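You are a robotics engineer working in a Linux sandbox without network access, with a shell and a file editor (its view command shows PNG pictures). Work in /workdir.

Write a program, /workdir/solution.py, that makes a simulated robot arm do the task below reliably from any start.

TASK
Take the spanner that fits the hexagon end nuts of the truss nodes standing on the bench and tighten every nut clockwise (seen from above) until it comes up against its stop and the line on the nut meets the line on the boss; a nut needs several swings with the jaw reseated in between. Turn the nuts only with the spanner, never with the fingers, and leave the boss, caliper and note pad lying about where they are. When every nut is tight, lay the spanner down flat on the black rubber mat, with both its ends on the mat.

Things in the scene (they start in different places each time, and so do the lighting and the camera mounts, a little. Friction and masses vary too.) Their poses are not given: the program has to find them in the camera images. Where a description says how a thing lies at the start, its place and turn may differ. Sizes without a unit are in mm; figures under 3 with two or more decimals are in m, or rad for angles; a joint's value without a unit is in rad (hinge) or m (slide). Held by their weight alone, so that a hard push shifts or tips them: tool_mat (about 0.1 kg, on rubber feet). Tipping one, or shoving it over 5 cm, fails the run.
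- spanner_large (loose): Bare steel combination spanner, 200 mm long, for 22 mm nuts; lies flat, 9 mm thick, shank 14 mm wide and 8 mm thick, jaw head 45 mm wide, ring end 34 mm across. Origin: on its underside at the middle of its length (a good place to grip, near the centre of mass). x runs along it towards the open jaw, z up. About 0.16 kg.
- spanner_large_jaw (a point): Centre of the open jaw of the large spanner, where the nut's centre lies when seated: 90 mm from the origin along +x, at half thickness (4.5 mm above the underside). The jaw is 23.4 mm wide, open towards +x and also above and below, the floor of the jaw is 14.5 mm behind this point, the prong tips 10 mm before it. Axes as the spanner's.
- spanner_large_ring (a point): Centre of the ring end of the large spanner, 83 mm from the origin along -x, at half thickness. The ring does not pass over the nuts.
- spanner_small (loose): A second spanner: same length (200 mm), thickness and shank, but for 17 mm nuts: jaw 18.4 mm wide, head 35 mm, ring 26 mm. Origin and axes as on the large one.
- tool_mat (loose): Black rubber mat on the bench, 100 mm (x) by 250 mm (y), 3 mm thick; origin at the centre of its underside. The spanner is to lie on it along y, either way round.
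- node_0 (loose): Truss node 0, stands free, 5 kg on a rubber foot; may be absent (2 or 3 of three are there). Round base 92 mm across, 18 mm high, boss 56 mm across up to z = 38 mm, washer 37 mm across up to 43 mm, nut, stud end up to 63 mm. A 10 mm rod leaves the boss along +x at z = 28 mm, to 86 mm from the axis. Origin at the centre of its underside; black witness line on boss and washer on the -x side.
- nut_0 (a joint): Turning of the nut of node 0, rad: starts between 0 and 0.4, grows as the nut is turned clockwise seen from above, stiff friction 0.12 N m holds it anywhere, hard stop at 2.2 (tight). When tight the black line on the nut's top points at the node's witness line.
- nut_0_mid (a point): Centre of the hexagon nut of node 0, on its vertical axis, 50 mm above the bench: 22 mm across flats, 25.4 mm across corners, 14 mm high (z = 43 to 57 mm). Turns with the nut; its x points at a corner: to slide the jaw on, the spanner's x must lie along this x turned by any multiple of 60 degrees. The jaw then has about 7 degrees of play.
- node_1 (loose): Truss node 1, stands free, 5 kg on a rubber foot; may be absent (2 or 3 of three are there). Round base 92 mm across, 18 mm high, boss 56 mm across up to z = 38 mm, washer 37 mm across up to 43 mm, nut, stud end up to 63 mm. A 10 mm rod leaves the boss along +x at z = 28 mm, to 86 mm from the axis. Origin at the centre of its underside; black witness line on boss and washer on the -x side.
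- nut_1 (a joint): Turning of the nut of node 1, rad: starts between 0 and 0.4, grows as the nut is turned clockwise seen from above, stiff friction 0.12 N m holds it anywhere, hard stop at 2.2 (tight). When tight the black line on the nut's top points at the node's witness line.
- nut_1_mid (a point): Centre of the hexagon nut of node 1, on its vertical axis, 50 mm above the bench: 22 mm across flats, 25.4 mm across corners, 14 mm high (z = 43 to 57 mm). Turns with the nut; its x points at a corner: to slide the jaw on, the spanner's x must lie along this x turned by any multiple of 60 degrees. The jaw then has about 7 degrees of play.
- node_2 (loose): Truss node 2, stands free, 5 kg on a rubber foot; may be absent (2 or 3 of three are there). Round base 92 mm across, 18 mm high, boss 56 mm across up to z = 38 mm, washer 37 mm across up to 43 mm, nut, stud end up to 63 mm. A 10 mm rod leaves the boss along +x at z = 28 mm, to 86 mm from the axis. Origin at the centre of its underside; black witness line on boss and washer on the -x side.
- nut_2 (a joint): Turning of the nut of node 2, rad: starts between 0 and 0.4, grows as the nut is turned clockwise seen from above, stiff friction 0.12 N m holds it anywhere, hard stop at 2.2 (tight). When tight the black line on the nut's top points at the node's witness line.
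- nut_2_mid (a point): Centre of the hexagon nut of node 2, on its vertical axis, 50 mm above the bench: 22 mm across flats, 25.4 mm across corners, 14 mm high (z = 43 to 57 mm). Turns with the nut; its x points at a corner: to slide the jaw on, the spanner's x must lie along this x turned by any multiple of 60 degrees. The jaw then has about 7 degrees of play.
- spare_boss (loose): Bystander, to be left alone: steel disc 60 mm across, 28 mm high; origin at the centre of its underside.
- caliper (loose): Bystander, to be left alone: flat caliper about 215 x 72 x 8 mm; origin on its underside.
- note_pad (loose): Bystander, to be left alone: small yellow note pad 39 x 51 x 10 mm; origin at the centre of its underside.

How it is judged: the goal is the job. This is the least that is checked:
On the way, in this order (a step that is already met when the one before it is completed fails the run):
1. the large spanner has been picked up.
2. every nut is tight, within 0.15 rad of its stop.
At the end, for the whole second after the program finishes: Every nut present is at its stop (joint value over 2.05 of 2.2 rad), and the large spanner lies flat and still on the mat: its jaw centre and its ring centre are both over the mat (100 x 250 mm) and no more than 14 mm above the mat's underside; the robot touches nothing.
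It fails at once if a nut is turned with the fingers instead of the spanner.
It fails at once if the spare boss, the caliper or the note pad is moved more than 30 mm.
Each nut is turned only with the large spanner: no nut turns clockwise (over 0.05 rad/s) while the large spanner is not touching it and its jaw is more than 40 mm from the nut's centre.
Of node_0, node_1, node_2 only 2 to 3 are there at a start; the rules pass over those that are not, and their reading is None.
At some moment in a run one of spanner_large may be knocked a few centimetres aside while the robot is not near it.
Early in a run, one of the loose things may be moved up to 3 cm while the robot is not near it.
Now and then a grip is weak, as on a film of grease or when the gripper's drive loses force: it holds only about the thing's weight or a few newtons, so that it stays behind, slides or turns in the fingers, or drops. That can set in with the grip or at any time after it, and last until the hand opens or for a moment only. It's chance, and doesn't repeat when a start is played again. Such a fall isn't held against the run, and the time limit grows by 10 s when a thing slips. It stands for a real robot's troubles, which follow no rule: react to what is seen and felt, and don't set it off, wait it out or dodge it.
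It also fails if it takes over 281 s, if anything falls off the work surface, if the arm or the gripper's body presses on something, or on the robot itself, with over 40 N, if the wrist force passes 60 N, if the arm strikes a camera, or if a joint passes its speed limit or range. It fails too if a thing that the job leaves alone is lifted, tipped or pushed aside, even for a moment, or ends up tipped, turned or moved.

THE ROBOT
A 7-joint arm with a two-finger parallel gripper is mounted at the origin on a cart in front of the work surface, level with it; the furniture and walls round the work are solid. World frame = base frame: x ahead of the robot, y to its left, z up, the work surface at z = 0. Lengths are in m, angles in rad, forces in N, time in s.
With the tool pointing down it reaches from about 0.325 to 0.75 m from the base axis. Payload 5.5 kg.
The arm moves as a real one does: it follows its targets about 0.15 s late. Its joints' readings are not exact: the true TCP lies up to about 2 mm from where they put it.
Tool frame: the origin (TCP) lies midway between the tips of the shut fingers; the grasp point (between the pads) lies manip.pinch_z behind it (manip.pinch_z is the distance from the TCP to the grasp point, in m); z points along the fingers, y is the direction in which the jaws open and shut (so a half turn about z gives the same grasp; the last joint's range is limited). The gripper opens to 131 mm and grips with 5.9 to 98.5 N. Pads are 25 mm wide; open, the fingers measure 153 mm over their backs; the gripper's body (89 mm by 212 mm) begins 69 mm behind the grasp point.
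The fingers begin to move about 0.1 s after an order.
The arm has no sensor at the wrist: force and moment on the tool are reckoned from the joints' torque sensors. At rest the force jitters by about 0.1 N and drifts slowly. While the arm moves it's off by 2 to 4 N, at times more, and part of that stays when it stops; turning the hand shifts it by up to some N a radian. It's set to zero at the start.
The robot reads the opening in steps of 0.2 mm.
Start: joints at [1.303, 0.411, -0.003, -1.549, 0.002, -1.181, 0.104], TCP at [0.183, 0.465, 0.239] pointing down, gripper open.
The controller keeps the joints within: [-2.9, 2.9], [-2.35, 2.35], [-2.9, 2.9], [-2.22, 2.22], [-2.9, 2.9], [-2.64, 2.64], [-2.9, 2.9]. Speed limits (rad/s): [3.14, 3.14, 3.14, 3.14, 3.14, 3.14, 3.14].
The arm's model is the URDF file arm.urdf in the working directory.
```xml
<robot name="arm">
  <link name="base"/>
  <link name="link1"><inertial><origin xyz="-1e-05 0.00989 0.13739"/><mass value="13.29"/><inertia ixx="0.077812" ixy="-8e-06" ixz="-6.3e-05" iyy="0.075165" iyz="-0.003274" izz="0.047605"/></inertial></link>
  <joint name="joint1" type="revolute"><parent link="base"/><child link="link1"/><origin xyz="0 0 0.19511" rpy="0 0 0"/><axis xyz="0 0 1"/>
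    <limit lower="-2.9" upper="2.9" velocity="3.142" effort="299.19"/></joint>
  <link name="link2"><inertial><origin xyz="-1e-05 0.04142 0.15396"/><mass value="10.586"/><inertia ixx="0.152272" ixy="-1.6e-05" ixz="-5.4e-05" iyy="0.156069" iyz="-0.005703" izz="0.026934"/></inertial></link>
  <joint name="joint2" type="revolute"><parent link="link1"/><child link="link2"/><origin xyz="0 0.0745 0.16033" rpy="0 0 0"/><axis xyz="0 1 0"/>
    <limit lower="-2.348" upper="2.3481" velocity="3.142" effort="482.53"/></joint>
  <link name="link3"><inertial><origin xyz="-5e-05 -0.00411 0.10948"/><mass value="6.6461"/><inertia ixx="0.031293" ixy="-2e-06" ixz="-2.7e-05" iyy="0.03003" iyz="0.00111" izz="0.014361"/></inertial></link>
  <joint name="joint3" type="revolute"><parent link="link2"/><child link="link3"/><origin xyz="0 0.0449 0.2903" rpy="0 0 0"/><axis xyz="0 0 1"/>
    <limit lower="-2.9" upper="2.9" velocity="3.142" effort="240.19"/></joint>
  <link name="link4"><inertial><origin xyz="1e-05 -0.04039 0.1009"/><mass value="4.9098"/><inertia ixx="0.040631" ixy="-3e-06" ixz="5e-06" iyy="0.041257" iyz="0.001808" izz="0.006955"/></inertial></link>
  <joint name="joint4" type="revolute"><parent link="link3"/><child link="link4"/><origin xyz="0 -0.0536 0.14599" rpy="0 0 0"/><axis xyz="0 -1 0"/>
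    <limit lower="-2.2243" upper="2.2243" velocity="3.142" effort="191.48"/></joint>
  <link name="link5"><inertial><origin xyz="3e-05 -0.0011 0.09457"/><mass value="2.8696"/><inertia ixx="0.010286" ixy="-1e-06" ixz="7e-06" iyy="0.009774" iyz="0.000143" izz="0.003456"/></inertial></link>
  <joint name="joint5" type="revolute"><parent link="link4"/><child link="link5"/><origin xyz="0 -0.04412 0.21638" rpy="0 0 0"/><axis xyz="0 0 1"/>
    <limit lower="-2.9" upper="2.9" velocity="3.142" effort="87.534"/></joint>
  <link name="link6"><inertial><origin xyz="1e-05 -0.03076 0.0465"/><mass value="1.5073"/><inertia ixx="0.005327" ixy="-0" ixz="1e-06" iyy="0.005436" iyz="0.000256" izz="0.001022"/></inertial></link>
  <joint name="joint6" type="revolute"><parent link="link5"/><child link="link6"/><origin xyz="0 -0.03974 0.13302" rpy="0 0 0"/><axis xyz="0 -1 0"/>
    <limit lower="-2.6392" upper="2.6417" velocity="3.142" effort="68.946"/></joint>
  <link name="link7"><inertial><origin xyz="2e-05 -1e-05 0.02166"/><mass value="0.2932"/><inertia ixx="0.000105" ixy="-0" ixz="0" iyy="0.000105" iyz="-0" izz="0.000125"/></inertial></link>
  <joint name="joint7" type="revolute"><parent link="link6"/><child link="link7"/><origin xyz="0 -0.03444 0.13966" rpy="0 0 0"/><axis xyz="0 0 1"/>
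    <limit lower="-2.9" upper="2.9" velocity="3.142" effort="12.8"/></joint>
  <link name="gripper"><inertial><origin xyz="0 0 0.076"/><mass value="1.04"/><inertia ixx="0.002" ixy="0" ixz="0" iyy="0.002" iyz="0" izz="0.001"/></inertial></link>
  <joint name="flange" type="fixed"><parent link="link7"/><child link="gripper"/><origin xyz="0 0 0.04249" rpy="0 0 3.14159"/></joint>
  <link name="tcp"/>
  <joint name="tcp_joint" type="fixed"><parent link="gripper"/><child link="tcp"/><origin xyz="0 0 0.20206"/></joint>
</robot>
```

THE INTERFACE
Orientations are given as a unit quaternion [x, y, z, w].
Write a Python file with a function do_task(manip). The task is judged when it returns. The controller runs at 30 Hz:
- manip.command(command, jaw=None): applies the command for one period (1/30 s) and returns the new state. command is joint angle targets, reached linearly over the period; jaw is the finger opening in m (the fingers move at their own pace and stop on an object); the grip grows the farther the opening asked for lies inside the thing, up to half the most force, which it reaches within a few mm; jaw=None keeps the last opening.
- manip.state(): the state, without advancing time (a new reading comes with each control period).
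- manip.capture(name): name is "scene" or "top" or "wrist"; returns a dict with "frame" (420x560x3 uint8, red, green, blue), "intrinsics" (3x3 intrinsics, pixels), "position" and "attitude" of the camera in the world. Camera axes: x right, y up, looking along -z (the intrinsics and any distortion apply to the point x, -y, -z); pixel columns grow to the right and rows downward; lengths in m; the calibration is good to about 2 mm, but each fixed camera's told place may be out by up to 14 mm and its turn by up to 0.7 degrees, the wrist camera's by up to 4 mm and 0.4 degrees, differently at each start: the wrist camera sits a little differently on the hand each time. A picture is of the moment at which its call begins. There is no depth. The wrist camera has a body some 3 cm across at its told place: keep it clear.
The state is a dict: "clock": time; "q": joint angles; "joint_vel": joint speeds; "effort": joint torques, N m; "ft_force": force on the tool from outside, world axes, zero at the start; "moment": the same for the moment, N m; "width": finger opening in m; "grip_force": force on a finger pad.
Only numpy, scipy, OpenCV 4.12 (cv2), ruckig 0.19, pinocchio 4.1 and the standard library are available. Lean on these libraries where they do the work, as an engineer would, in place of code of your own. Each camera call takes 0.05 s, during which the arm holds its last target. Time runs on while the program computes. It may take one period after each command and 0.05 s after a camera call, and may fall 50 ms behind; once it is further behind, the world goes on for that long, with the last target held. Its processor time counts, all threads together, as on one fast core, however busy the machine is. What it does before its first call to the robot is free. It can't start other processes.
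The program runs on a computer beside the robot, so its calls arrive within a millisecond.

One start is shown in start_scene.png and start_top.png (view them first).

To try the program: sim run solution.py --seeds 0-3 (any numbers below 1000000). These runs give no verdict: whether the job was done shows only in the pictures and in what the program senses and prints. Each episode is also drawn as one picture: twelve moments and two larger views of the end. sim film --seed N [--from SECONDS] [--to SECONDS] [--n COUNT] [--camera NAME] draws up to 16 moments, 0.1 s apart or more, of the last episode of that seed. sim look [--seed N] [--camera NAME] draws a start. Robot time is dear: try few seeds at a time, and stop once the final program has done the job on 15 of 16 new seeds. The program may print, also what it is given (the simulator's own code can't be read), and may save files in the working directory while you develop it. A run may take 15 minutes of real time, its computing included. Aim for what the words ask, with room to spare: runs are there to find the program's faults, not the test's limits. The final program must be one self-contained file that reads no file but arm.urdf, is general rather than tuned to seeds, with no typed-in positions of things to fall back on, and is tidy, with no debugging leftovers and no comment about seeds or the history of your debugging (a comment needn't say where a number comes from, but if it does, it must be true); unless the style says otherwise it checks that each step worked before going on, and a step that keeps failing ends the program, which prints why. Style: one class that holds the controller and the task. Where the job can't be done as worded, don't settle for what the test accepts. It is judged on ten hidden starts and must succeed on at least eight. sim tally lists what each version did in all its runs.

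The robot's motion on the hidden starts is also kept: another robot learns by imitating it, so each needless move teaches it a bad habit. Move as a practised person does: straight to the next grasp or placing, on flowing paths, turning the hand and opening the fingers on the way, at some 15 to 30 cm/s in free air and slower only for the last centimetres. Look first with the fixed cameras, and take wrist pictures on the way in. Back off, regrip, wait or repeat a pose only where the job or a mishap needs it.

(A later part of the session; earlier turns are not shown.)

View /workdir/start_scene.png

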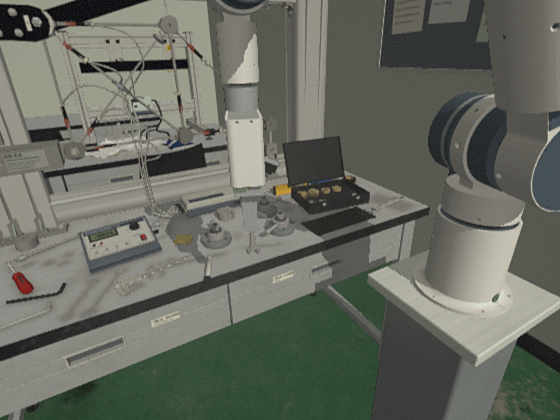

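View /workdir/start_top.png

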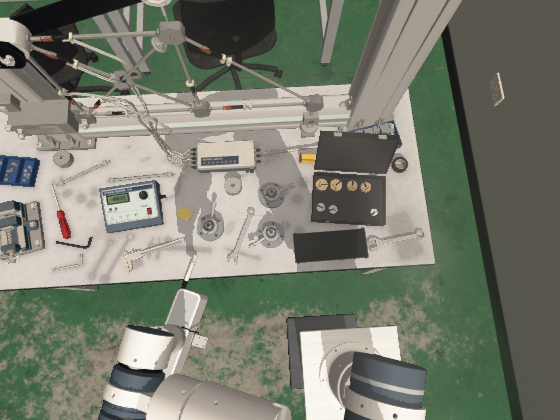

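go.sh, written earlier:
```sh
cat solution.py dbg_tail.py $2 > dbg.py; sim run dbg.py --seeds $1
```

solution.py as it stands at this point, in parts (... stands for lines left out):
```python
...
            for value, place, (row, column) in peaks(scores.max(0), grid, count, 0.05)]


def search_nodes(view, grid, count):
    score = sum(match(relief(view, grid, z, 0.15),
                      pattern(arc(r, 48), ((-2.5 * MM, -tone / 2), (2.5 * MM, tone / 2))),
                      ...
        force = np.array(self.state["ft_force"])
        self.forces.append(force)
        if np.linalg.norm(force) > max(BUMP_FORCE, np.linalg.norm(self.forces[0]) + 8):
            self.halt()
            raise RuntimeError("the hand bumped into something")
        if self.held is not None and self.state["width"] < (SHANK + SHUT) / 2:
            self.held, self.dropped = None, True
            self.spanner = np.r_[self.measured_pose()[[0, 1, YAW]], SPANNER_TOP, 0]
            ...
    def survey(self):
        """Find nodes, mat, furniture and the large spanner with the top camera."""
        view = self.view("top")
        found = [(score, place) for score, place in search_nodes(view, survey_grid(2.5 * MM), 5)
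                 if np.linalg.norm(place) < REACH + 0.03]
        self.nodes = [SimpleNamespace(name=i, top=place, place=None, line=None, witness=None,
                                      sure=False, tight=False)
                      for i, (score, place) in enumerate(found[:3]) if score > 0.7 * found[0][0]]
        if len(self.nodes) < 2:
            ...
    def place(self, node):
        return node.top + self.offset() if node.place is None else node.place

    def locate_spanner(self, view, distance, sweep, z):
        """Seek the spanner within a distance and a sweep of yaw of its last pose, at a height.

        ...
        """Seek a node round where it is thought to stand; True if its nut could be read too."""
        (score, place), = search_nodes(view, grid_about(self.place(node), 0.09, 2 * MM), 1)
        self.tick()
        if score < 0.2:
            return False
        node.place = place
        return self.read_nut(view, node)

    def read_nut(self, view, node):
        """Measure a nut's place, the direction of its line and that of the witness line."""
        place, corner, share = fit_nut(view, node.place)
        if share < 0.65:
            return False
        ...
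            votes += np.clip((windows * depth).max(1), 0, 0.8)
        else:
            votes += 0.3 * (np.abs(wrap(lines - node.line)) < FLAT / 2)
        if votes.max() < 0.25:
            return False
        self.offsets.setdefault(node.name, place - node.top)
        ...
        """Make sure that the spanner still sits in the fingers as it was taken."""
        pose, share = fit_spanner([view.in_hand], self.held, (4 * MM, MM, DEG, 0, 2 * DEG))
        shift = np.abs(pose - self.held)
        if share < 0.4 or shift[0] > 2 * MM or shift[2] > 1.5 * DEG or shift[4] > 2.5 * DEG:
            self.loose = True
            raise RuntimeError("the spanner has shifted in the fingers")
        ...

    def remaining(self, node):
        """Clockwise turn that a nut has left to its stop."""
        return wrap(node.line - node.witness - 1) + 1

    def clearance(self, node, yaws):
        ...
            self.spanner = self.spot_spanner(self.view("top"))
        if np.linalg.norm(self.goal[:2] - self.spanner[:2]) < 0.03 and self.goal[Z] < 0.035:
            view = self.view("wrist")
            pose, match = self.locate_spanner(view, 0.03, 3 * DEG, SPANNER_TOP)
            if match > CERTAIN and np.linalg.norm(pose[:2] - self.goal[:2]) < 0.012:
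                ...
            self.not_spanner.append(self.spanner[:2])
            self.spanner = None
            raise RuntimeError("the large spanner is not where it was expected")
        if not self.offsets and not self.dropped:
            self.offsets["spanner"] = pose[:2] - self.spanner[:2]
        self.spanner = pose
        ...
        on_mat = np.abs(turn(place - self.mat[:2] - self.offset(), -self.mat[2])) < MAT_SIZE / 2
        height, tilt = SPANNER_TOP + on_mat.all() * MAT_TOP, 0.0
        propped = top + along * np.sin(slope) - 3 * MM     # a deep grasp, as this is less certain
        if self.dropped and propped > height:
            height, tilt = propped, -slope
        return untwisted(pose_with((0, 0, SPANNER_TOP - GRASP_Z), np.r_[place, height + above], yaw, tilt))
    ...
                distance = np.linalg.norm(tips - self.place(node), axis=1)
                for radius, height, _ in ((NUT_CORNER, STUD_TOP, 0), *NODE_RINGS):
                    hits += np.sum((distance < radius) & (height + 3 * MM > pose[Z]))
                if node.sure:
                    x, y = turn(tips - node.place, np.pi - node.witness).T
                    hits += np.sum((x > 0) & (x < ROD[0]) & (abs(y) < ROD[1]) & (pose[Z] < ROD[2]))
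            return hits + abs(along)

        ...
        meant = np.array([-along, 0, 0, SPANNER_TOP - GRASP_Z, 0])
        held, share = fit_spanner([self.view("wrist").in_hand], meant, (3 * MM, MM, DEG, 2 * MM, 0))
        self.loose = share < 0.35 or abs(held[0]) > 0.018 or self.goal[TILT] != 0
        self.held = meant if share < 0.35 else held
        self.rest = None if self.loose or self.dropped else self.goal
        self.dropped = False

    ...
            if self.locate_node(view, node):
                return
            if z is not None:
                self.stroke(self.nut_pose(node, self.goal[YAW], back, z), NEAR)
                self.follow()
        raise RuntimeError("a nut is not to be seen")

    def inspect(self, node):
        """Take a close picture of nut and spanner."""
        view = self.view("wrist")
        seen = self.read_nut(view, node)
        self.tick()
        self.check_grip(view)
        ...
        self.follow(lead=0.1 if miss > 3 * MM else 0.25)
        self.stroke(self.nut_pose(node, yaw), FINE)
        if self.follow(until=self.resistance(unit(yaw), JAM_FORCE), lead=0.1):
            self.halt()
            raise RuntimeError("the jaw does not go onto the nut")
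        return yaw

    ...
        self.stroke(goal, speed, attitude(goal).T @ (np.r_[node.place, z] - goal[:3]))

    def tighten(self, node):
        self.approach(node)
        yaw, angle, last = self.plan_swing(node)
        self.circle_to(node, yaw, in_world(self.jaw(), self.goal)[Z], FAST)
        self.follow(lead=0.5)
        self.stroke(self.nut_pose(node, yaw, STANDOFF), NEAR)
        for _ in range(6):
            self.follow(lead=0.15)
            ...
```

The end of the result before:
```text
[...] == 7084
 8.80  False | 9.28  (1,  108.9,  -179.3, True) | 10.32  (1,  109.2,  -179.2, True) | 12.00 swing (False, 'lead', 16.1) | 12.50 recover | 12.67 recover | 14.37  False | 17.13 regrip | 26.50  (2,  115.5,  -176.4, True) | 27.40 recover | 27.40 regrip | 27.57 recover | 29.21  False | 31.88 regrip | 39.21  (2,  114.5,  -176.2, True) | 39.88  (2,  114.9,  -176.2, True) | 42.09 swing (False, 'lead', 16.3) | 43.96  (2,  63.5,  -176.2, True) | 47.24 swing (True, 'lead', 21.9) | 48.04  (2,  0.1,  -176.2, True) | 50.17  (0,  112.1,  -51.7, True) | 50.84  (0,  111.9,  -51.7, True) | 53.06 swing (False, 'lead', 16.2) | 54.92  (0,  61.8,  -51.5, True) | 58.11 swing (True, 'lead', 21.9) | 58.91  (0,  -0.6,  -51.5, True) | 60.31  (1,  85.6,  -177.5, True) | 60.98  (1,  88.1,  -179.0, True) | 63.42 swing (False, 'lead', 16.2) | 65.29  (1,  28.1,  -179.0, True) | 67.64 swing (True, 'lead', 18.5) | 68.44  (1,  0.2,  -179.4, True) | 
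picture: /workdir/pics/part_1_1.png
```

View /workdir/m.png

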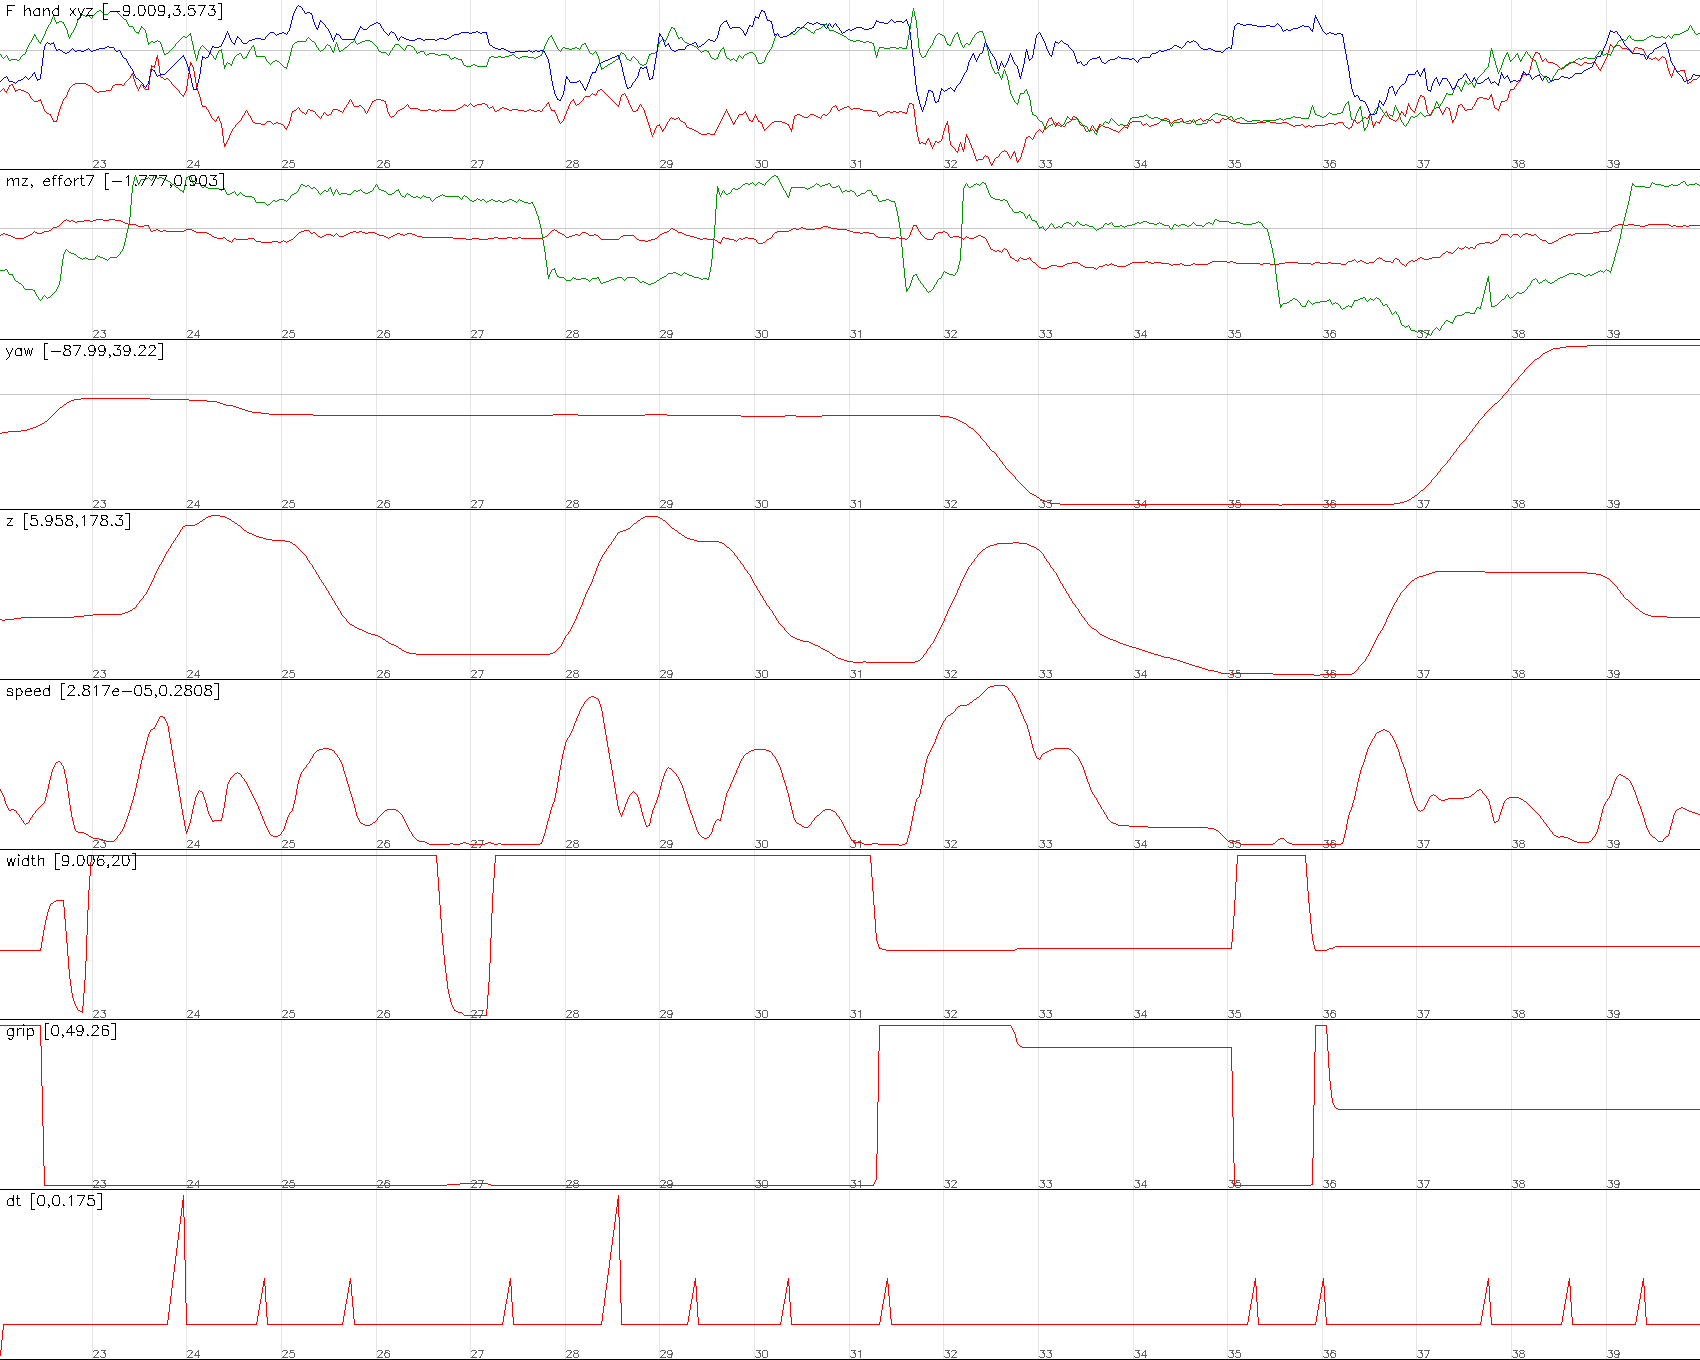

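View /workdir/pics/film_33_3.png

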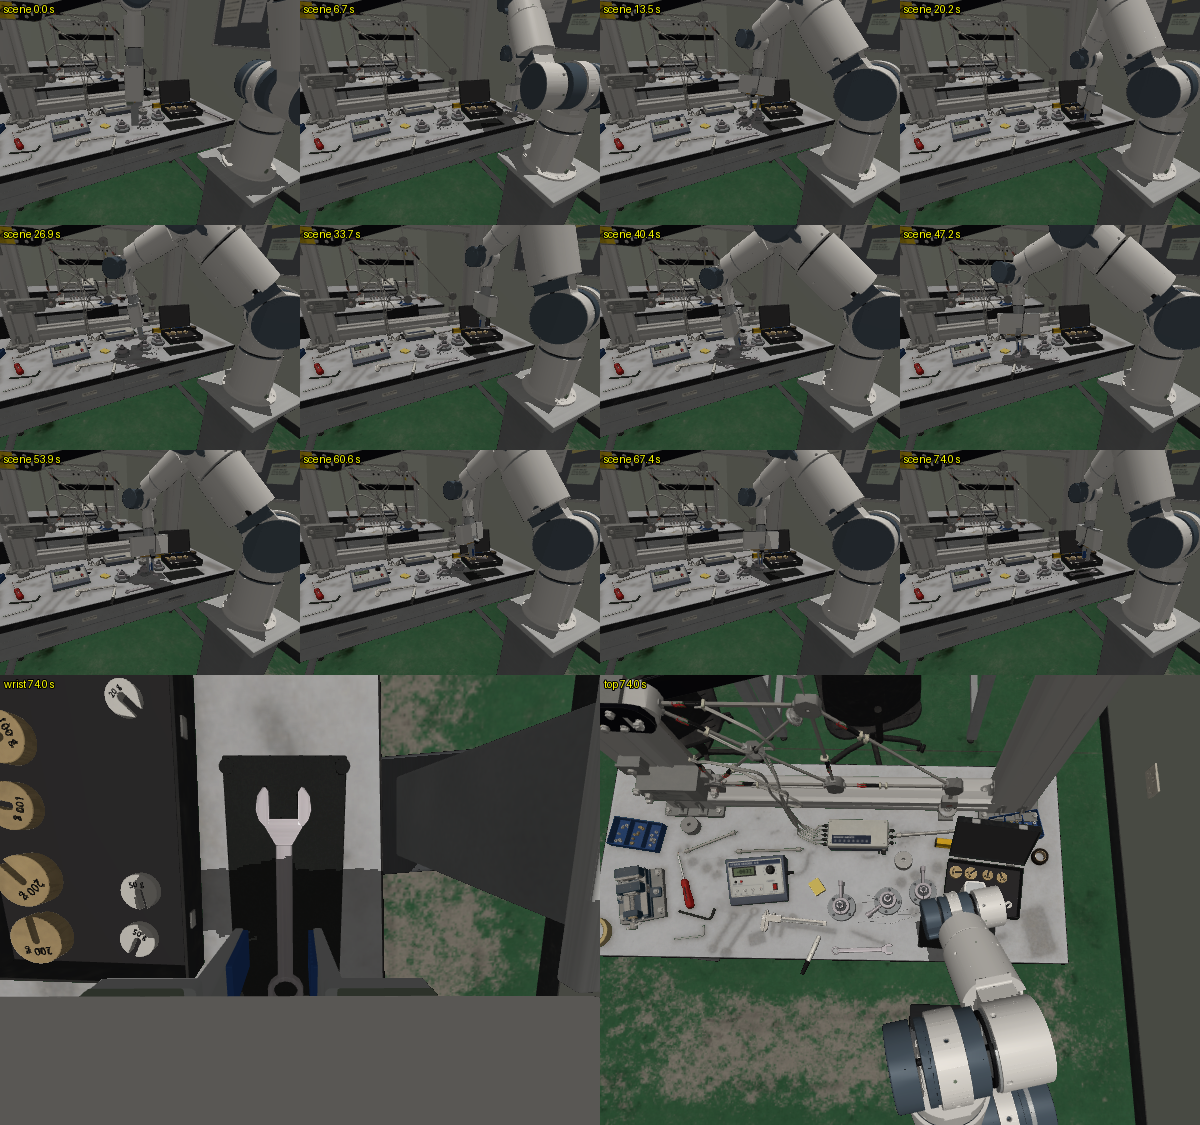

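```bash
cd /workdir; python - <<'E'
s=open('solution.py').read()
def rep(a,b):
    global s
    assert a in s,a
    s=s.replace(a,b)
rep("if self.dropped and propped > height:","if self.dropped and propped > height + 1.5 * MM:")
rep("        self.held = meant if share < 0.35 else held\n","        held[3] = np.clip(held[3], meant[3] - 2 * MM, meant[3] + 2 * MM)\n        self.held = meant if share < 0.35 else held\n")
rep("shift[4] > 2.5 * DEG","shift[4] > 3 * DEG"); rep("if share < 0.4 or shift[0]","if share < 0.35 or shift[0]")
rep("""            self.halt()
            raise RuntimeError("the jaw does not go onto""","""            self.halt()
            self.loose, node.jammed = node.jammed, not node.jammed     # regrip if it happens again
            raise RuntimeError("the jaw does not go onto""")
rep("sure=False, tight=False","sure=False, jammed=False, tight=False")
rep("        if not self.offsets and not self.dropped:","        if not self.offsets and np.linalg.norm(pose[:2] - self.spanner[:2]) < 0.025:")
rep("""        if score < 0.2:
            return False
        node.place = place
        return self.read_nut(view, node)
""","""        if score > 0.3:
            node.place = place
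        return self.read_nut(view, node, place)
""")
rep("def read_nut(self, view, node):","def read_nut(self, view, node, near):"); rep("fit_nut(view, node.place)","fit_nut(view, near)")
rep("seen = self.read_nut(view, node)","seen = self.read_nut(view, node, node.place)")
rep("""        if votes.max() < 0.25:""","""        if node.sure:
            votes *= np.abs(wrap(lines - node.witness - NUT_TRAVEL[1] / 2)) < NUT_TRAVEL[1] / 2 + 0.15
        if votes.max() < 0.25:""")
rep("""        return wrap(node.line - node.witness - 1) + 1""","""        return np.clip(wrap(node.line - node.witness), 0, NUT_TRAVEL[1])""")
rep("""back, z), NEAR)
                self.follow()""","""back, z), NEAR)
                self.follow(lead=0.15)""")
rep("""        self.approach(node)
        yaw, angle""","""        self.approach(node)
        if node.sure and self.remaining(node) < TIGHT / 2:
            node.tight = True
            return
        yaw, angle""")
open('solution.py','w').write(s)
E
cat >> dbg_tail.py <<'E'
_wrapf('search_nodes',lambda r:[round(x[0],2) for x in r])
_wrapm('locate_spanner',lambda s,a,r:round(float(r[1]),2))
E
sed -n '/^class Spanner/,$p' solution.py; rm -f d/r*; sh go.sh 100-105
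```

```text
class SpannerTask:
    """Arm controller and task. A step that goes wrong raises RuntimeError, which run() handles."""

    def __init__(self, manip):
        self.manip = manip
        self.model = pin.buildModelFromUrdf("arm.urdf")
        self.data = self.model.createData()
        self.tcp = self.model.getFrameId("tcp")
        self.planner = Ruckig(1)
        self.state = manip.state()
        self.q = np.array(self.state["q"])
        self.pose = self.measured_pose()         # the pose last commanded
        self.goal = self.pose.copy()             # the pose at which all strokes end
        self.home = self.pose.copy()             # from here the arm hides nothing from above
        self.strokes = []                        # (path, time profile, start time)
        self.time = 0.0
        self.forces = deque([np.zeros(3)], 20)
        self.opening = None
        self.mount = np.eye(4)                   # correction of the wrist camera, in the hand
        self.hand_camera = None                  # its projection for points in the hand
        self.held = None                         # spanner in the hand: [x, y, yaw, z, slope]
        self.weak_for = 0.0
        self.rest = None                         # the pose in which it was taken up, if it lay flat
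        self.dropped = False                     # the spanner may lie propped up on something
        self.loose = False                       # the spanner has to be put down and taken anew
        self.spanner = None                      # spanner at rest: [x, y, yaw, z, slope]
        self.not_spanner = []                    # places where it was sought in vain
        self.bumps = []                          # places where the fingers could not come down
        self.mat = None                          # [x, y, yaw]
        self.nodes = []
        self.clutter = None                      # distance to dark furniture, on a survey grid
        self.offsets = {}                        # a thing's true place minus the top camera's

    # ------------------------------------------------------------------------------------ motion

    def hand_frame(self, q):
        pin.framesForwardKinematics(self.model, self.data, np.asarray(q))
        return self.data.oMf[self.tcp].homogeneous * (1, -1, -1, 1)

    def measured_pose(self):
        q = self.state["q"]
        frame, yaw = self.hand_frame(q), q[0] - q[6]
        return np.r_[frame[:3, 3], yaw + wrap(bearing(frame[:2, 0]) - yaw), -np.arcsin(frame[2, 0])]

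    def solve_joints(self, pose):
        """Joint angles for a pose. The elbow swings out only when the last joint nears its end."""
        q, others = self.q.copy(), [0, 1, 3, 4, 5, 6]
        q[2] = -np.sign(twist(pose)) * 0.75 * np.clip(abs(twist(pose)) - 2.35, 0, 1) ** 2
        for _ in range(3):
            frame = self.hand_frame(q)
            error = np.r_[pose[:3] - frame[:3, 3], pin.log3(attitude(pose) @ frame[:3, :3].T)]
            jac = pin.computeFrameJacobian(self.model, self.data, q, self.tcp,
                                           pin.LOCAL_WORLD_ALIGNED)[:, others]
            q[others] += np.linalg.solve(jac.T @ jac + 1e-5 * np.eye(6), jac.T @ error)
        q = np.clip(q, self.model.lowerPositionLimit + 0.02, self.model.upperPositionLimit - 0.02)
        return np.clip(q, self.q - 2.7 * DT, self.q + 2.7 * DT)

    def stroke(self, goal, speed, pivot=(0, 0, 0)):
        """Start a smooth move to a goal, with a point of the hand on a straight line.

        Strokes that overlap in time add up to one flowing path.
        """
        first, last = (np.r_[in_world(pivot, p), p[YAW:]] for p in (self.goal, goal))

        def path(s):
            now = first + s * (last - first)
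            return pose_with(pivot, now[:3], *now[YAW:]) - goal

        steps = np.diff([path(s)[:3] for s in np.linspace(0, 1, 6)], axis=0)
        length = 5 * np.linalg.norm(steps, axis=1).max() + 1e-4
        angle = np.linalg.norm((last - first)[YAW:] * (1, 2)) + 1e-3
        limits, profile = InputParameter(1), Trajectory(1)
        limits.target_position = [1.0]
        limits.max_velocity = [min(speed[0] / length, speed[1] / angle)]
        limits.max_acceleration = [min(0.7 / length, 4.0 / angle)]
        limits.max_jerk = [min(3.0 / length, 20.0 / angle)]
        self.planner.calculate(limits, profile)
        self.strokes.append((path, profile, self.time))
        self.goal = goal

    def time_left(self):
        return max((start + profile.duration - self.time for _, profile, start in self.strokes),
                   default=0.0)

    def tick(self):
        """One control period: follow the strokes, and watch for bumps and for a lost grip."""
        self.time += DT
        self.strokes = [s for s in self.strokes if s[2] + s[1].duration > self.time]
        self.pose = self.goal + sum(path(profile.at_time(self.time - start)[0][0])
                                    for path, profile, start in self.strokes)
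        self.q = self.solve_joints(self.pose)
        self.state = self.manip.command(self.q, self.opening)
        force = np.array(self.state["ft_force"])
        self.forces.append(force)
        if np.linalg.norm(force) > max(BUMP_FORCE, np.linalg.norm(self.forces[0]) + 8):
            self.halt()
            raise RuntimeError("the hand bumped into something")
        if self.held is not None and self.state["width"] < (SHANK + SHUT) / 2:
            self.held, self.dropped = None, True
            self.spanner = np.r_[self.measured_pose()[[0, 1, YAW]], SPANNER_TOP, 0]
            raise RuntimeError("the spanner slipped out of the fingers")
        weak = self.held is not None and not self.loose and self.state["grip_force"] < FIRM_GRIP / 2
        self.weak_for = self.weak_for + DT if weak else 0.0
        if self.weak_for > 0.15:
            self.loose = True
            raise RuntimeError("the grip has gone weak")

    def follow(self, until=lambda: False, lead=0.0):
        """Go on until the strokes have only the lead time left; True if until() ends it sooner."""
        while self.time_left() > lead:
            if until():
                return True
            self.tick()
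        return False

    def dwell(self, seconds):
        for _ in range(round(seconds / DT)):
            self.tick()

    def halt(self):
        """Drop all strokes and stay where the arm is."""
        self.strokes = []
        self.goal = self.pose = self.measured_pose()
        self.forces = deque([self.forces[-1]], self.forces.maxlen)

    def goal_at(self, z):
        return np.r_[self.goal[:2], z, self.goal[YAW:]]

    def travel(self, goal):
        """Start towards a pose in free air, first rising over the nodes."""
        dip = JAW_X * np.sin(self.goal[TILT])
        if self.goal[Z] - dip < STUD_TOP + 0.02:
            self.stroke(self.goal_at(max(goal[Z], TRAVEL_Z + dip)), FAST)
        self.follow(until=lambda: self.pose[Z] - dip > STUD_TOP - 5 * MM)
        self.stroke(untwisted(goal), FAST)

    def distance_left(self):
        return np.linalg.norm(self.goal[:2] - self.pose[:2]) + 0.1 * abs(self.goal - self.pose)[YAW]

    def near_yaw(self, yaw, period=2 * np.pi):
        return self.goal[YAW] + wrap(yaw - self.goal[YAW], period)

    # ------------------------------------------------------------------------------------ seeing

    def view(self, name):
        """Take a picture. A wrist view holds a second one, in_hand, in the frame of the hand."""
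        hand = self.hand_frame(self.manip.state()["q"])
        shot = self.manip.capture(name)
        pose = np.eye(4)
        pose[:3, :3] = Rotation.from_quat(shot["attitude"]).as_matrix() * (1, -1, -1)
        pose[:3, 3] = shot["position"]
        if name == "wrist":
            pose = pose @ self.mount
        light = np.float32(cv2.cvtColor(shot["frame"], cv2.COLOR_RGB2GRAY)) + 10
        grey = np.log(light)
        view = SimpleNamespace(colour=shot["frame"], light=light, grey=grey, clear=np.ones_like(grey),
                               intrinsics=shot["intrinsics"], pose=pose, hand=hand,
                               camera=shot["intrinsics"] @ np.linalg.inv(pose)[:3])
        if name == "wrist":
            self.mask_hand(view)
            view.in_hand = SimpleNamespace(light=light, clear=view.clear.copy(),
                                           camera=view.camera @ hand)
            if self.held is not None:
                self.mask_spanner(view)
        else:
            red, green, blue = np.float32(view.colour).transpose(2, 0, 1)
            floor = cv2.medianBlur(np.uint8(green > 1.15 * np.maximum(red, blue) + 5), 5)
            view.clear[cv2.dilate(floor, np.ones((9, 9))) > 0] = 0
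            bench = np.percentile(plan_view(view, grey, survey_grid(0.01), 0), 75)
            view.dark = np.uint8((grey < bench - 0.85) & (view.clear > 0))
        return view

    def mask_hand(self, view):
        camera, half = view.camera @ view.hand, self.state["width"] / 2
        for side in (1, -1):
            finger = np.array([(x, side * (half + y), z) for x in (-0.014, 0.014)
                               for y, z in ((0, 0), (0.012, 0), (0, 0.07), (0.028, 0.07))])
            cv2.fillConvexPoly(view.clear, cv2.convexHull(np.int32(project(camera, finger))), 0)
        view.clear[int(project(camera, np.array([(0.014, 0, 0.062)]))[0, 1]):] = 0

    def mask_spanner(self, view):
        x, y, yaw, z, _ = self.held
        side = np.vstack([(-0.05, SHANK / 2), LARGE_SIDE])
        shape = (x, y) + turn(np.vstack([side, side[::-1] * (1, -1)]), yaw)
        pixels = np.int32(project(view.in_hand.camera, raised(shape, z)))
        cv2.fillPoly(view.clear, [pixels], 0)
        cv2.polylines(view.clear, [pixels], True, 0, 4)

    def calibrate_wrist(self):
        """Find how the wrist camera really sits from the outline of the open fingers' blue pads."""
        view = self.view("wrist")
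        colour = np.float32(view.colour)
        blue = np.clip((colour[..., 2] - colour[..., :2].max(2)) / (colour[..., 2] + 10), 0.1, 0.35)
        a, inner, (tip, root) = PAD_HALF_WIDTH, self.state["width"] / 2, PAD_HEIGHTS
        outer = inner + PAD_THICKNESS
        pad = np.array([(-a, inner, tip + 0.025), (-a, inner, tip), (a, inner, tip),
                        (a, outer, tip), (a, outer, root), (0, outer, root)])
        points, tangents = join(polyline(pad, 1.5 * MM), polyline(pad[::-1] * (1, -1, 1), 1.5 * MM))
        both = np.vstack([points, points + MM * tangents])
        in_camera = (both @ view.hand[:3, :3].T + view.hand[:3, 3]
                     - view.pose[:3, 3]) @ view.pose[:3, :3]
        pads = SimpleNamespace(light=blue, clear=np.ones_like(blue),
                               camera=view.intrinsics @ np.eye(3, 4))
        error, share = fit_edges([pads], lambda p: (in_camera - p[:3]) @ pin.exp3(p[3:]), np.zeros(6),
                                 [2.5 * MM] * 3 + [0.2 * DEG] * 3, (14, 8, 4, 2), 0, 1, 0.2)
        if share < 0.6:
            raise RuntimeError("the finger pads are not to be seen in the wrist camera")
        self.mount = pin.SE3(pin.exp3(error[3:]), error[:3]).homogeneous
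        self.hand_camera = view.intrinsics @ (np.linalg.inv(view.pose @ self.mount) @ view.hand)[:3]

    def survey(self):
        """Find nodes, mat, furniture and the large spanner with the top camera."""
        view = self.view("top")
        found = [(score, place) for score, place in search_nodes(view, survey_grid(2.5 * MM), 5)
                 if np.linalg.norm(place) < REACH + 0.03]
        self.nodes = [SimpleNamespace(name=i, top=place, place=None, line=None, witness=None,
                                      sure=False, jammed=False, tight=False)
                      for i, (score, place) in enumerate(found[:3]) if score > 0.7 * found[0][0]]
        if len(self.nodes) < 2:
            raise RuntimeError("fewer than two nodes are to be seen")
        grid = survey_grid(5 * MM)
        (score, place, yaw), = search(relief(view, grid, MAT_TOP, 0.3, 8 * MM), grid, MAT_PATTERN,
                                      np.arange(0, 180, 4) * DEG)
        if score < 0.45:
            raise RuntimeError("the mat is not to be seen")
        self.mat = np.r_[place, yaw]
        self.map_clutter(view)
        self.spanner = self.spot_spanner(view)

    def map_clutter(self, view):
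        """Dark things on the bench, other than mat and nodes, are kept clear of the handle."""
        dark, grid = view.dark.copy(), survey_grid(2.5 * MM)
        mat = self.mat[:2] + turn(MAT_CORNERS * (1.08, 1.2), self.mat[2])
        cv2.fillConvexPoly(dark, np.int32(project(view.camera, raised(mat, MAT_TOP))), 0)
        dark = self.without_nodes(plan_view(view, dark, grid, WORK_Z), grid, 0.055)
        dark = cv2.morphologyEx(dark, cv2.MORPH_OPEN, np.ones((3, 3), np.uint8))
        _, labels, stats, _ = cv2.connectedComponentsWithStats(dark)
        dark[stats[labels, cv2.CC_STAT_AREA] * grid.cell ** 2 < 0.03 ** 2] = 0
        self.clutter = cv2.distanceTransform(1 - dark, cv2.DIST_L2, 5) * grid.cell

    def without_nodes(self, image, grid, radius):
        for node in self.nodes:
            cv2.circle(image, np.int32((node.top - grid.origin) / grid.cell),
                       int(radius / grid.cell), 0, -1)
        return image

    def spot_spanner(self, view):
        """The large spanner in a top view: of all bars, the one most like it, not like the small."""
        grid = survey_grid(2 * MM)
        bare = plan_view(view, cv2.dilate(view.dark, np.ones((3, 3))), grid, SPANNER_TOP) == 0
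        bare &= np.linalg.norm(grid.origin + grid.cell * np.dstack(np.indices(bare.shape)[::-1]),
                               axis=2) < REACH
        image = self.without_nodes(relief(view, grid, SPANNER_TOP, 0.06) * bare, grid, 0.045)
        fits = []
        for _, place, yaw in search(image, grid, BAR_PATTERN, np.arange(0, 180, 3) * DEG, 12):
            near = grid_about(place, 0.135, 1.5 * MM)
            image = relief(view, near, SPANNER_TOP, 0.06)
            angles = yaw + np.add.outer((0, 180), (-2, -0.7, 0.7, 2)).ravel() * DEG
            large, small = (search(image, near, p, angles)[0] for p in (LARGE_PATTERN, SMALL_PATTERN))
            doubt = sum(np.linalg.norm(large[1] - tried) < 0.02 for tried in self.not_spanner)
            fits.append((large[0] - 0.5 * small[0] - 0.1 * doubt, *large[1], large[2]))
        return np.r_[max(fits)[1:], SPANNER_TOP, 0]

    def offset(self):
        """What to add to a place that the top camera gave."""
        return np.median(list(self.offsets.values()), axis=0) if self.offsets else np.zeros(2)

    def place(self, node):
        return node.top + self.offset() if node.place is None else node.place

    def locate_spanner(self, view, distance, sweep, z):
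        """Seek the spanner within a distance and a sweep of yaw of its last pose, at a height.

        Returns its pose and how well it matches.
        """
        grid = grid_about(self.spanner[:2], distance + 0.1, 2 * MM)
< truncated lines 277-456 >
...p.r_[place, height + above], yaw, tilt))

    def choose_grasp(self):
        """Where to take the shank: as near its middle as there is room for the fingers."""
        fingers = np.array([(x, side * y) for x in (-14, 0, 14) for y in (17, 25, 33)
                            for side in (1, -1)]) * MM

        def cost(along):
            pose = self.grasp_pose(along)
            tips = pose[:2] + turn(fingers, pose[YAW])
            hits = sum(np.linalg.norm(pose[:2] - place) < 0.012 for place in self.bumps) * 20
            for node in self.nodes:
                distance = np.linalg.norm(tips - self.place(node), axis=1)
                for radius, height, _ in ((NUT_CORNER, STUD_TOP, 0), *NODE_RINGS):
                    hits += np.sum((distance < radius) & (height + 3 * MM > pose[Z]))
                if node.sure:
                    x, y = turn(tips - node.place, np.pi - node.witness).T
                    hits += np.sum((x > 0) & (x < ROD[0]) & (abs(y) < ROD[1]) & (pose[Z] < ROD[2]))
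            return hits + abs(along)

        return min(np.arange(-45, 46, 15) * MM, key=cost)

    def reach_spanner(self):
        """Bring the open fingers round the shank; returns how far from its middle."""
        def look_again():
            views.append(self.view("wrist"))
            spread = (5 * MM, 5 * MM, 3 * DEG) + ((0.01, 0.15) if self.dropped else (MM, 0))
            self.spanner, share = fit_spanner(views if self.dropped else views[-1:], self.spanner, spread)
            if share < 0.3:
                raise RuntimeError("the spanner moved as the hand came down")

        views, overhead = [self.find_spanner()], self.goal[Z] > STUD_TOP
        if overhead:
            self.stroke(untwisted(np.r_[self.spanner[:2], LOOK_Z, self.spanner[2], 0]), FAST)
            for node in self.nodes:
                if node.line is None and self.in_sight(node, views[0].camera):
                    self.locate_node(views[0], node)
        if self.dropped:
            self.follow(lead=0.1)
            look_again()
        along = self.choose_grasp() if overhead else 0.0
        if overhead:
            self.follow(lead=0.5)
            self.stroke(self.grasp_pose(along, 0.02 if self.dropped else 0.01), NEAR)
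            self.follow(until=lambda: self.pose[Z] < self.goal[Z] + (0.005 if self.dropped else 0.03))
            look_again()
        self.stroke(self.grasp_pose(along), FINE)
        self.bumps.append(self.goal[:2])
        self.follow()
        self.dwell(0.07)
        self.bumps.pop()
        return along

    def pick_up(self):
        self.opening = OPEN
        along = self.reach_spanner()
        for self.opening in np.linspace(SHANK + 2 * MM, SHUT, 7):
            self.tick()
        for _ in range(12):
            if self.state["grip_force"] > FIRM_GRIP:
                break
            self.tick()
        if abs(self.state["width"] - SHANK) > 2 * MM or self.state["grip_force"] < FIRM_GRIP:
            raise RuntimeError("the fingers have no firm hold of the shank")
        meant = np.array([-along, 0, 0, SPANNER_TOP - GRASP_Z, 0])
        held, share = fit_spanner([self.view("wrist").in_hand], meant, (3 * MM, MM, DEG, 2 * MM, 0))
        self.loose = share < 0.35 or abs(held[0]) > 0.018 or self.goal[TILT] != 0
        held[3] = np.clip(held[3], meant[3] - 2 * MM, meant[3] + 2 * MM)
        self.held = meant if share < 0.35 else held
        self.rest = None if self.loose or self.dropped else self.goal
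        self.dropped = False

    def approach(self, node):
        """Bring the jaw over the bench in front of a nut, and read the nut on the way."""
        def good_view():
            hand = self.hand_frame(self.state["q"])
            left = np.linalg.norm(hand[:3, 3] - self.goal[:3])
            camera = self.hand_camera @ np.linalg.inv(hand)
            aside = (np.linalg.inv(hand) @ np.r_[self.place(node), NUT_TOP, 1])[:2] - self.jaw()[:2]
            return left < 0.06 and self.in_sight(node, camera) and np.linalg.norm(aside) > 0.03

        self.travel(self.nut_pose(node, self.plan_swing(node)[0], STANDOFF, TRAVEL_Z))
        self.follow(until=good_view)
        for back, z in ((STANDOFF, TRAVEL_Z), (0.04, LOOK_Z + 0.03), (None, None)):
            view = self.view("wrist")
            self.check_grip(view)
            self.tick()
            if self.locate_node(view, node):
                return
            if z is not None:
                self.stroke(self.nut_pose(node, self.goal[YAW], back, z), NEAR)
                self.follow(lead=0.15)
        raise RuntimeError("a nut is not to be seen")

    def inspect(self, node):
        """Take a close picture of nut and spanner."""
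        view = self.view("wrist")
        seen = self.read_nut(view, node, node.place)
        self.tick()
        self.check_grip(view)
        if not seen:
            raise RuntimeError("the nut is not to be seen in front of the jaw")

    def seat(self, node, yaw):
        """Slide the jaw onto the nut; returns its direction there."""
        yaw += wrap(node.line - LINE_OFFSET - yaw, FLAT)
        lined_up = self.nut_pose(node, yaw, STANDOFF)
        miss = np.linalg.norm(in_world(self.jaw(), lined_up) - in_world(self.jaw(), self.goal))
        self.stroke(lined_up, FINE, self.jaw())
        self.follow(lead=0.1 if miss > 3 * MM else 0.25)
        self.stroke(self.nut_pose(node, yaw), FINE)
        if self.follow(until=self.resistance(unit(yaw), JAM_FORCE), lead=0.1):
            self.halt()
            self.loose, node.jammed = node.jammed, not node.jammed     # regrip if it happens again
            raise RuntimeError("the jaw does not go onto the nut")
        return yaw

    def resistance(self, direction, limit):
        """A test for whether the force against a direction has grown past a limit."""
        free = np.mean(list(self.forces)[-3:], axis=0)
        return lambda: (free - self.forces[-1])[:len(direction)] @ direction > limit

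    def swing(self, node, yaw, angle, to_stop):
        """Turn the nut clockwise by an angle, or slowly up against its stop."""
        if to_stop:
            if not node.sure:
                raise RuntimeError("the witness line is not to be seen")
            angle = self.remaining(node)
        end = yaw - angle - LEAD
        self.stroke(self.nut_pose(node, end + to_stop * PRESS), SWING, self.jaw())
        self.follow(lead=0.3 if to_stop else 0.1)
        if to_stop:
            self.stroke(self.nut_pose(node, end - PRESS), FEEL, self.jaw())
            self.dwell(0.4)
            if self.follow(until=self.resistance(unit(end + np.pi / 2), STOP_FORCE)):
                self.halt()
        node.line -= angle

    def unseat(self, node):
        """Take the load off the jaw and draw it off the nut; returns its direction then."""
        yaw = self.goal[YAW] + self.held[2] + LEAD / 2
        self.stroke(self.nut_pose(node, yaw), NEAR, self.jaw())
        self.follow(lead=0.4)
        self.stroke(self.nut_pose(node, yaw, STANDOFF), NEAR)
        return yaw

    def circle_to(self, node, yaw, z, speed):
        """Move the drawn-back jaw round a nut."""
        goal = self.nut_pose(node, yaw, STANDOFF, z)
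        self.stroke(goal, speed, attitude(goal).T @ (np.r_[node.place, z] - goal[:3]))

    def tighten(self, node):
        self.approach(node)
        if node.sure and self.remaining(node) < TIGHT / 2:
            node.tight = True
            return
        yaw, angle, last = self.plan_swing(node)
        self.circle_to(node, yaw, in_world(self.jaw(), self.goal)[Z], FAST)
        self.follow(lead=0.5)
        self.stroke(self.nut_pose(node, yaw, STANDOFF), NEAR)
        for _ in range(6):
            self.follow(lead=0.15)
            self.inspect(node)
            yaw = self.seat(node, yaw)
            self.swing(node, yaw, angle, last)
            self.unseat(node)
            self.follow(lead=0.1 if last else 0.3)
            if last:
                self.inspect(node)
                if self.remaining(node) < TIGHT:
                    node.tight = True
                    return
            yaw, angle, last = self.plan_swing(node)
            self.circle_to(node, yaw, WORK_Z, NEAR)
        raise RuntimeError("the nut does not come tight")

    def set_down(self, pose):
        """Lower the spanner from above a pose until it lies there, and let go."""
        self.stroke(np.r_[pose[:2], self.goal[Z], pose[YAW:]], NEAR)
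        self.follow(lead=0.6)
        self.stroke(self.goal_at(pose[Z] + (0.04 if self.loose else 0.012)), NEAR)
        landed = self.resistance((0, 0, -1), JAM_FORCE - 2)
        if not self.follow(until=landed, lead=0.3):
            self.stroke(pose, FEEL if self.loose else FINE)
        if self.follow(until=landed):
            self.halt()
        self.let_go()

    def let_go(self):
        self.spanner = np.r_[in_world(np.r_[self.held[:2], 0], self.goal)[:2], self.goal[YAW],
                             SPANNER_TOP, 0]
        self.held, self.opening = None, OPEN
        self.dwell(0.25)

    def mat_pose(self):
        """The pose that lays the spanner along the middle of the mat, the nearer way round."""
        target = np.r_[self.mat[:2] + self.offset(), MAT_TOP + GRASP_Z + MM]
        return untwisted(pose_with(np.r_[self.held[:2], 0], target, self.near_yaw(self.mat[2], np.pi)))

    def lay_on_mat(self):
        over = self.mat_pose()
        self.travel(np.r_[over[:2], TRAVEL_Z + 0.02, over[YAW:]])
        self.follow(until=lambda: self.distance_left() < 0.03 and self.pose[Z] > TRAVEL_Z)
        view = self.view("wrist")
        grid = grid_about(over[:2], 0.19, 4 * MM)
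        (_, place, yaw), = search(relief(view, grid, MAT_TOP, 0.3, 8 * MM), grid, MAT_PATTERN,
                                  self.mat[2] + np.arange(-21, 22, 3) * DEG)
        self.tick()
        mat, share = fit_outline([view], MAT, [*place, yaw, MAT_TOP, 0], (0.01, 0.01, 0.1, 0, 0),
                                 (8, 3), 1, 0, 0.2)
        if share < 0.3:
            raise RuntimeError("the mat is not where it was expected")
        self.mat = np.r_[mat[:2] - self.offset(), mat[2]]
        self.set_down(self.mat_pose())
        self.stroke(self.goal_at(TRAVEL_Z), FAST)
        self.follow()
        pose, match = self.locate_spanner(self.view("wrist"), 0.04, 3 * DEG, SPANNER_TOP)
        ends = turn(pose[:2] + np.outer((-0.1, 0.1), unit(pose[2])) - mat[:2], -mat[2])
        if match < LIKELY or (np.abs(ends) > MAT_SIZE / 2 - 5 * MM).any():
            raise RuntimeError("the spanner does not lie on the mat")

    def regrip(self):
        """Put a spanner that sits badly down, on the mat or where it lay, to take it afresh."""
        spots = [self.mat_pose()] + ([] if self.rest is None else [self.rest])
        spot = min(spots, key=lambda pose: np.linalg.norm(pose[:2] - self.goal[:2]))
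        if np.linalg.norm(spot[:2] - self.goal[:2]) > 5 * MM:
            self.travel(np.r_[spot[:2], LOOK_Z, spot[YAW:]])
        if self.goal[Z] > spot[Z] + 0.012:
            self.set_down(spot)
        else:
            self.stroke(spot, FINE)
            self.follow()
            self.let_go()

    def recover(self):
        """Stop, and get the jaw off the nut or the fingers off the spanner."""
        self.strokes, self.goal = [], self.pose
        if self.held is None:
            self.opening = OPEN
            self.dwell(0.25)
            return
        jaw = in_world(self.jaw(), self.goal)
        if jaw[Z] < STUD_TOP and any(np.linalg.norm(jaw[:2] - self.place(node)) < 0.02
                                     for node in self.nodes):
            self.stroke(self.goal - np.r_[STANDOFF * unit(self.goal[YAW]), 0, 0, 0], FINE)
            self.follow(lead=0.2)

    def run(self):
        try:
            self.calibrate_wrist()
            self.survey()
        except RuntimeError as trouble:
            print(f"Giving up: {trouble}.")
            return
        troubles, troubled = Counter(), False
        while max(troubles.values(), default=0) < ATTEMPTS:
            try:
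                if troubled:
                    troubled = False
                    self.recover()
                if self.held is None:
                    self.pick_up()
                elif self.loose:
                    self.regrip()
                elif not all(node.tight for node in self.nodes):
                    self.tighten(self.node_order()[0])
                    troubles.clear()
                else:
                    self.lay_on_mat()
                    print(f"Done: {len(self.nodes)} nuts are tight and the spanner lies on the mat.")
                    return
            except RuntimeError as trouble:
                troubles[str(trouble)] += 1
                troubled = True
                print(f"At {self.state['clock']:.1f} s: {trouble}.")
        print(f"Giving up after {ATTEMPTS} times: {troubles.most_common(1)[0][0]}.")


def do_task(manip):
    SpannerTask(manip).run()
seed 100: ran (47.64 s, 1.12 s of it while the program computed)
  peaks (forces smoothed over 0.04 s; joint_speed as a share of its limit): {'wrist_N': 9.36, 'joint_speed': 0.58}
  printed:
    At 36.4 s: the witness line is not to be seen.
    Done: 3 nuts are tight and the spanner lies on the mat.
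    LOG 6425
seed 101: ran (33.82 s, 1.05 s of it while the program computed)
  peaks (forces smoothed over 0.04 s; joint_speed as a share of its limit): {'wrist_N': 8.52, 'joint_speed': 0.57}
  printed:
    Done: 2 nuts are tight and the spanner lies on the mat.
    LOG 5715
seed 102: ran (41.73 s, 1.11 s of it while the program computed)
  peaks (forces smoothed over 0.04 s; joint_speed as a share of its limit): {'wrist_N': 10.98, 'joint_speed': 0.52}
  printed:
    Done: 3 nuts are tight and the spanner lies on the mat.
    LOG 4610
seed 103: ran (35.07 s, 1.13 s of it while the program computed)
  peaks (forces smoothed over 0.04 s; joint_speed as a share of its limit): {'wrist_N': 7.49, 'joint_speed': 0.53}
  printed:
    Done: 2 nuts are tight and the spanner lies on the mat.
    LOG 762
seed 104: ran (38.78 s, 3.29 s of it while the program computed)
  peaks (forces smoothed over 0.04 s; joint_speed as a share of its limit): {'wrist_N': 10.39, 'joint_speed': 0.44}
  printed:
    At 4.0 s: the large spanner is not where it was expected.
    Done: 2 nuts are tight and the spanner lies on the mat.
    LOG 5796
seed 105: ran (46.08 s, 1.05 s of it while the program computed)
  peaks (forces smoothed over 0.04 s; joint_speed as a share of its limit): {'wrist_N': 9.29, 'joint_speed': 0.45}
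  printed:
    Done: 3 nuts are tight and the spanner lies on the mat.
    LOG 8365
seed 100 drawn, picture: /workdir/pics/film_39_100.png
seed 101 drawn, picture: /workdir/pics/film_39_101.png
seed 102 drawn, picture: /workdir/pics/film_39_102.png
seed 103 drawn, picture: /workdir/pics/film_39_103.png
seed 104 drawn, picture: /workdir/pics/film_39_104.png
seed 105 drawn, picture: /workdir/pics/film_39_105.png
6 run
```

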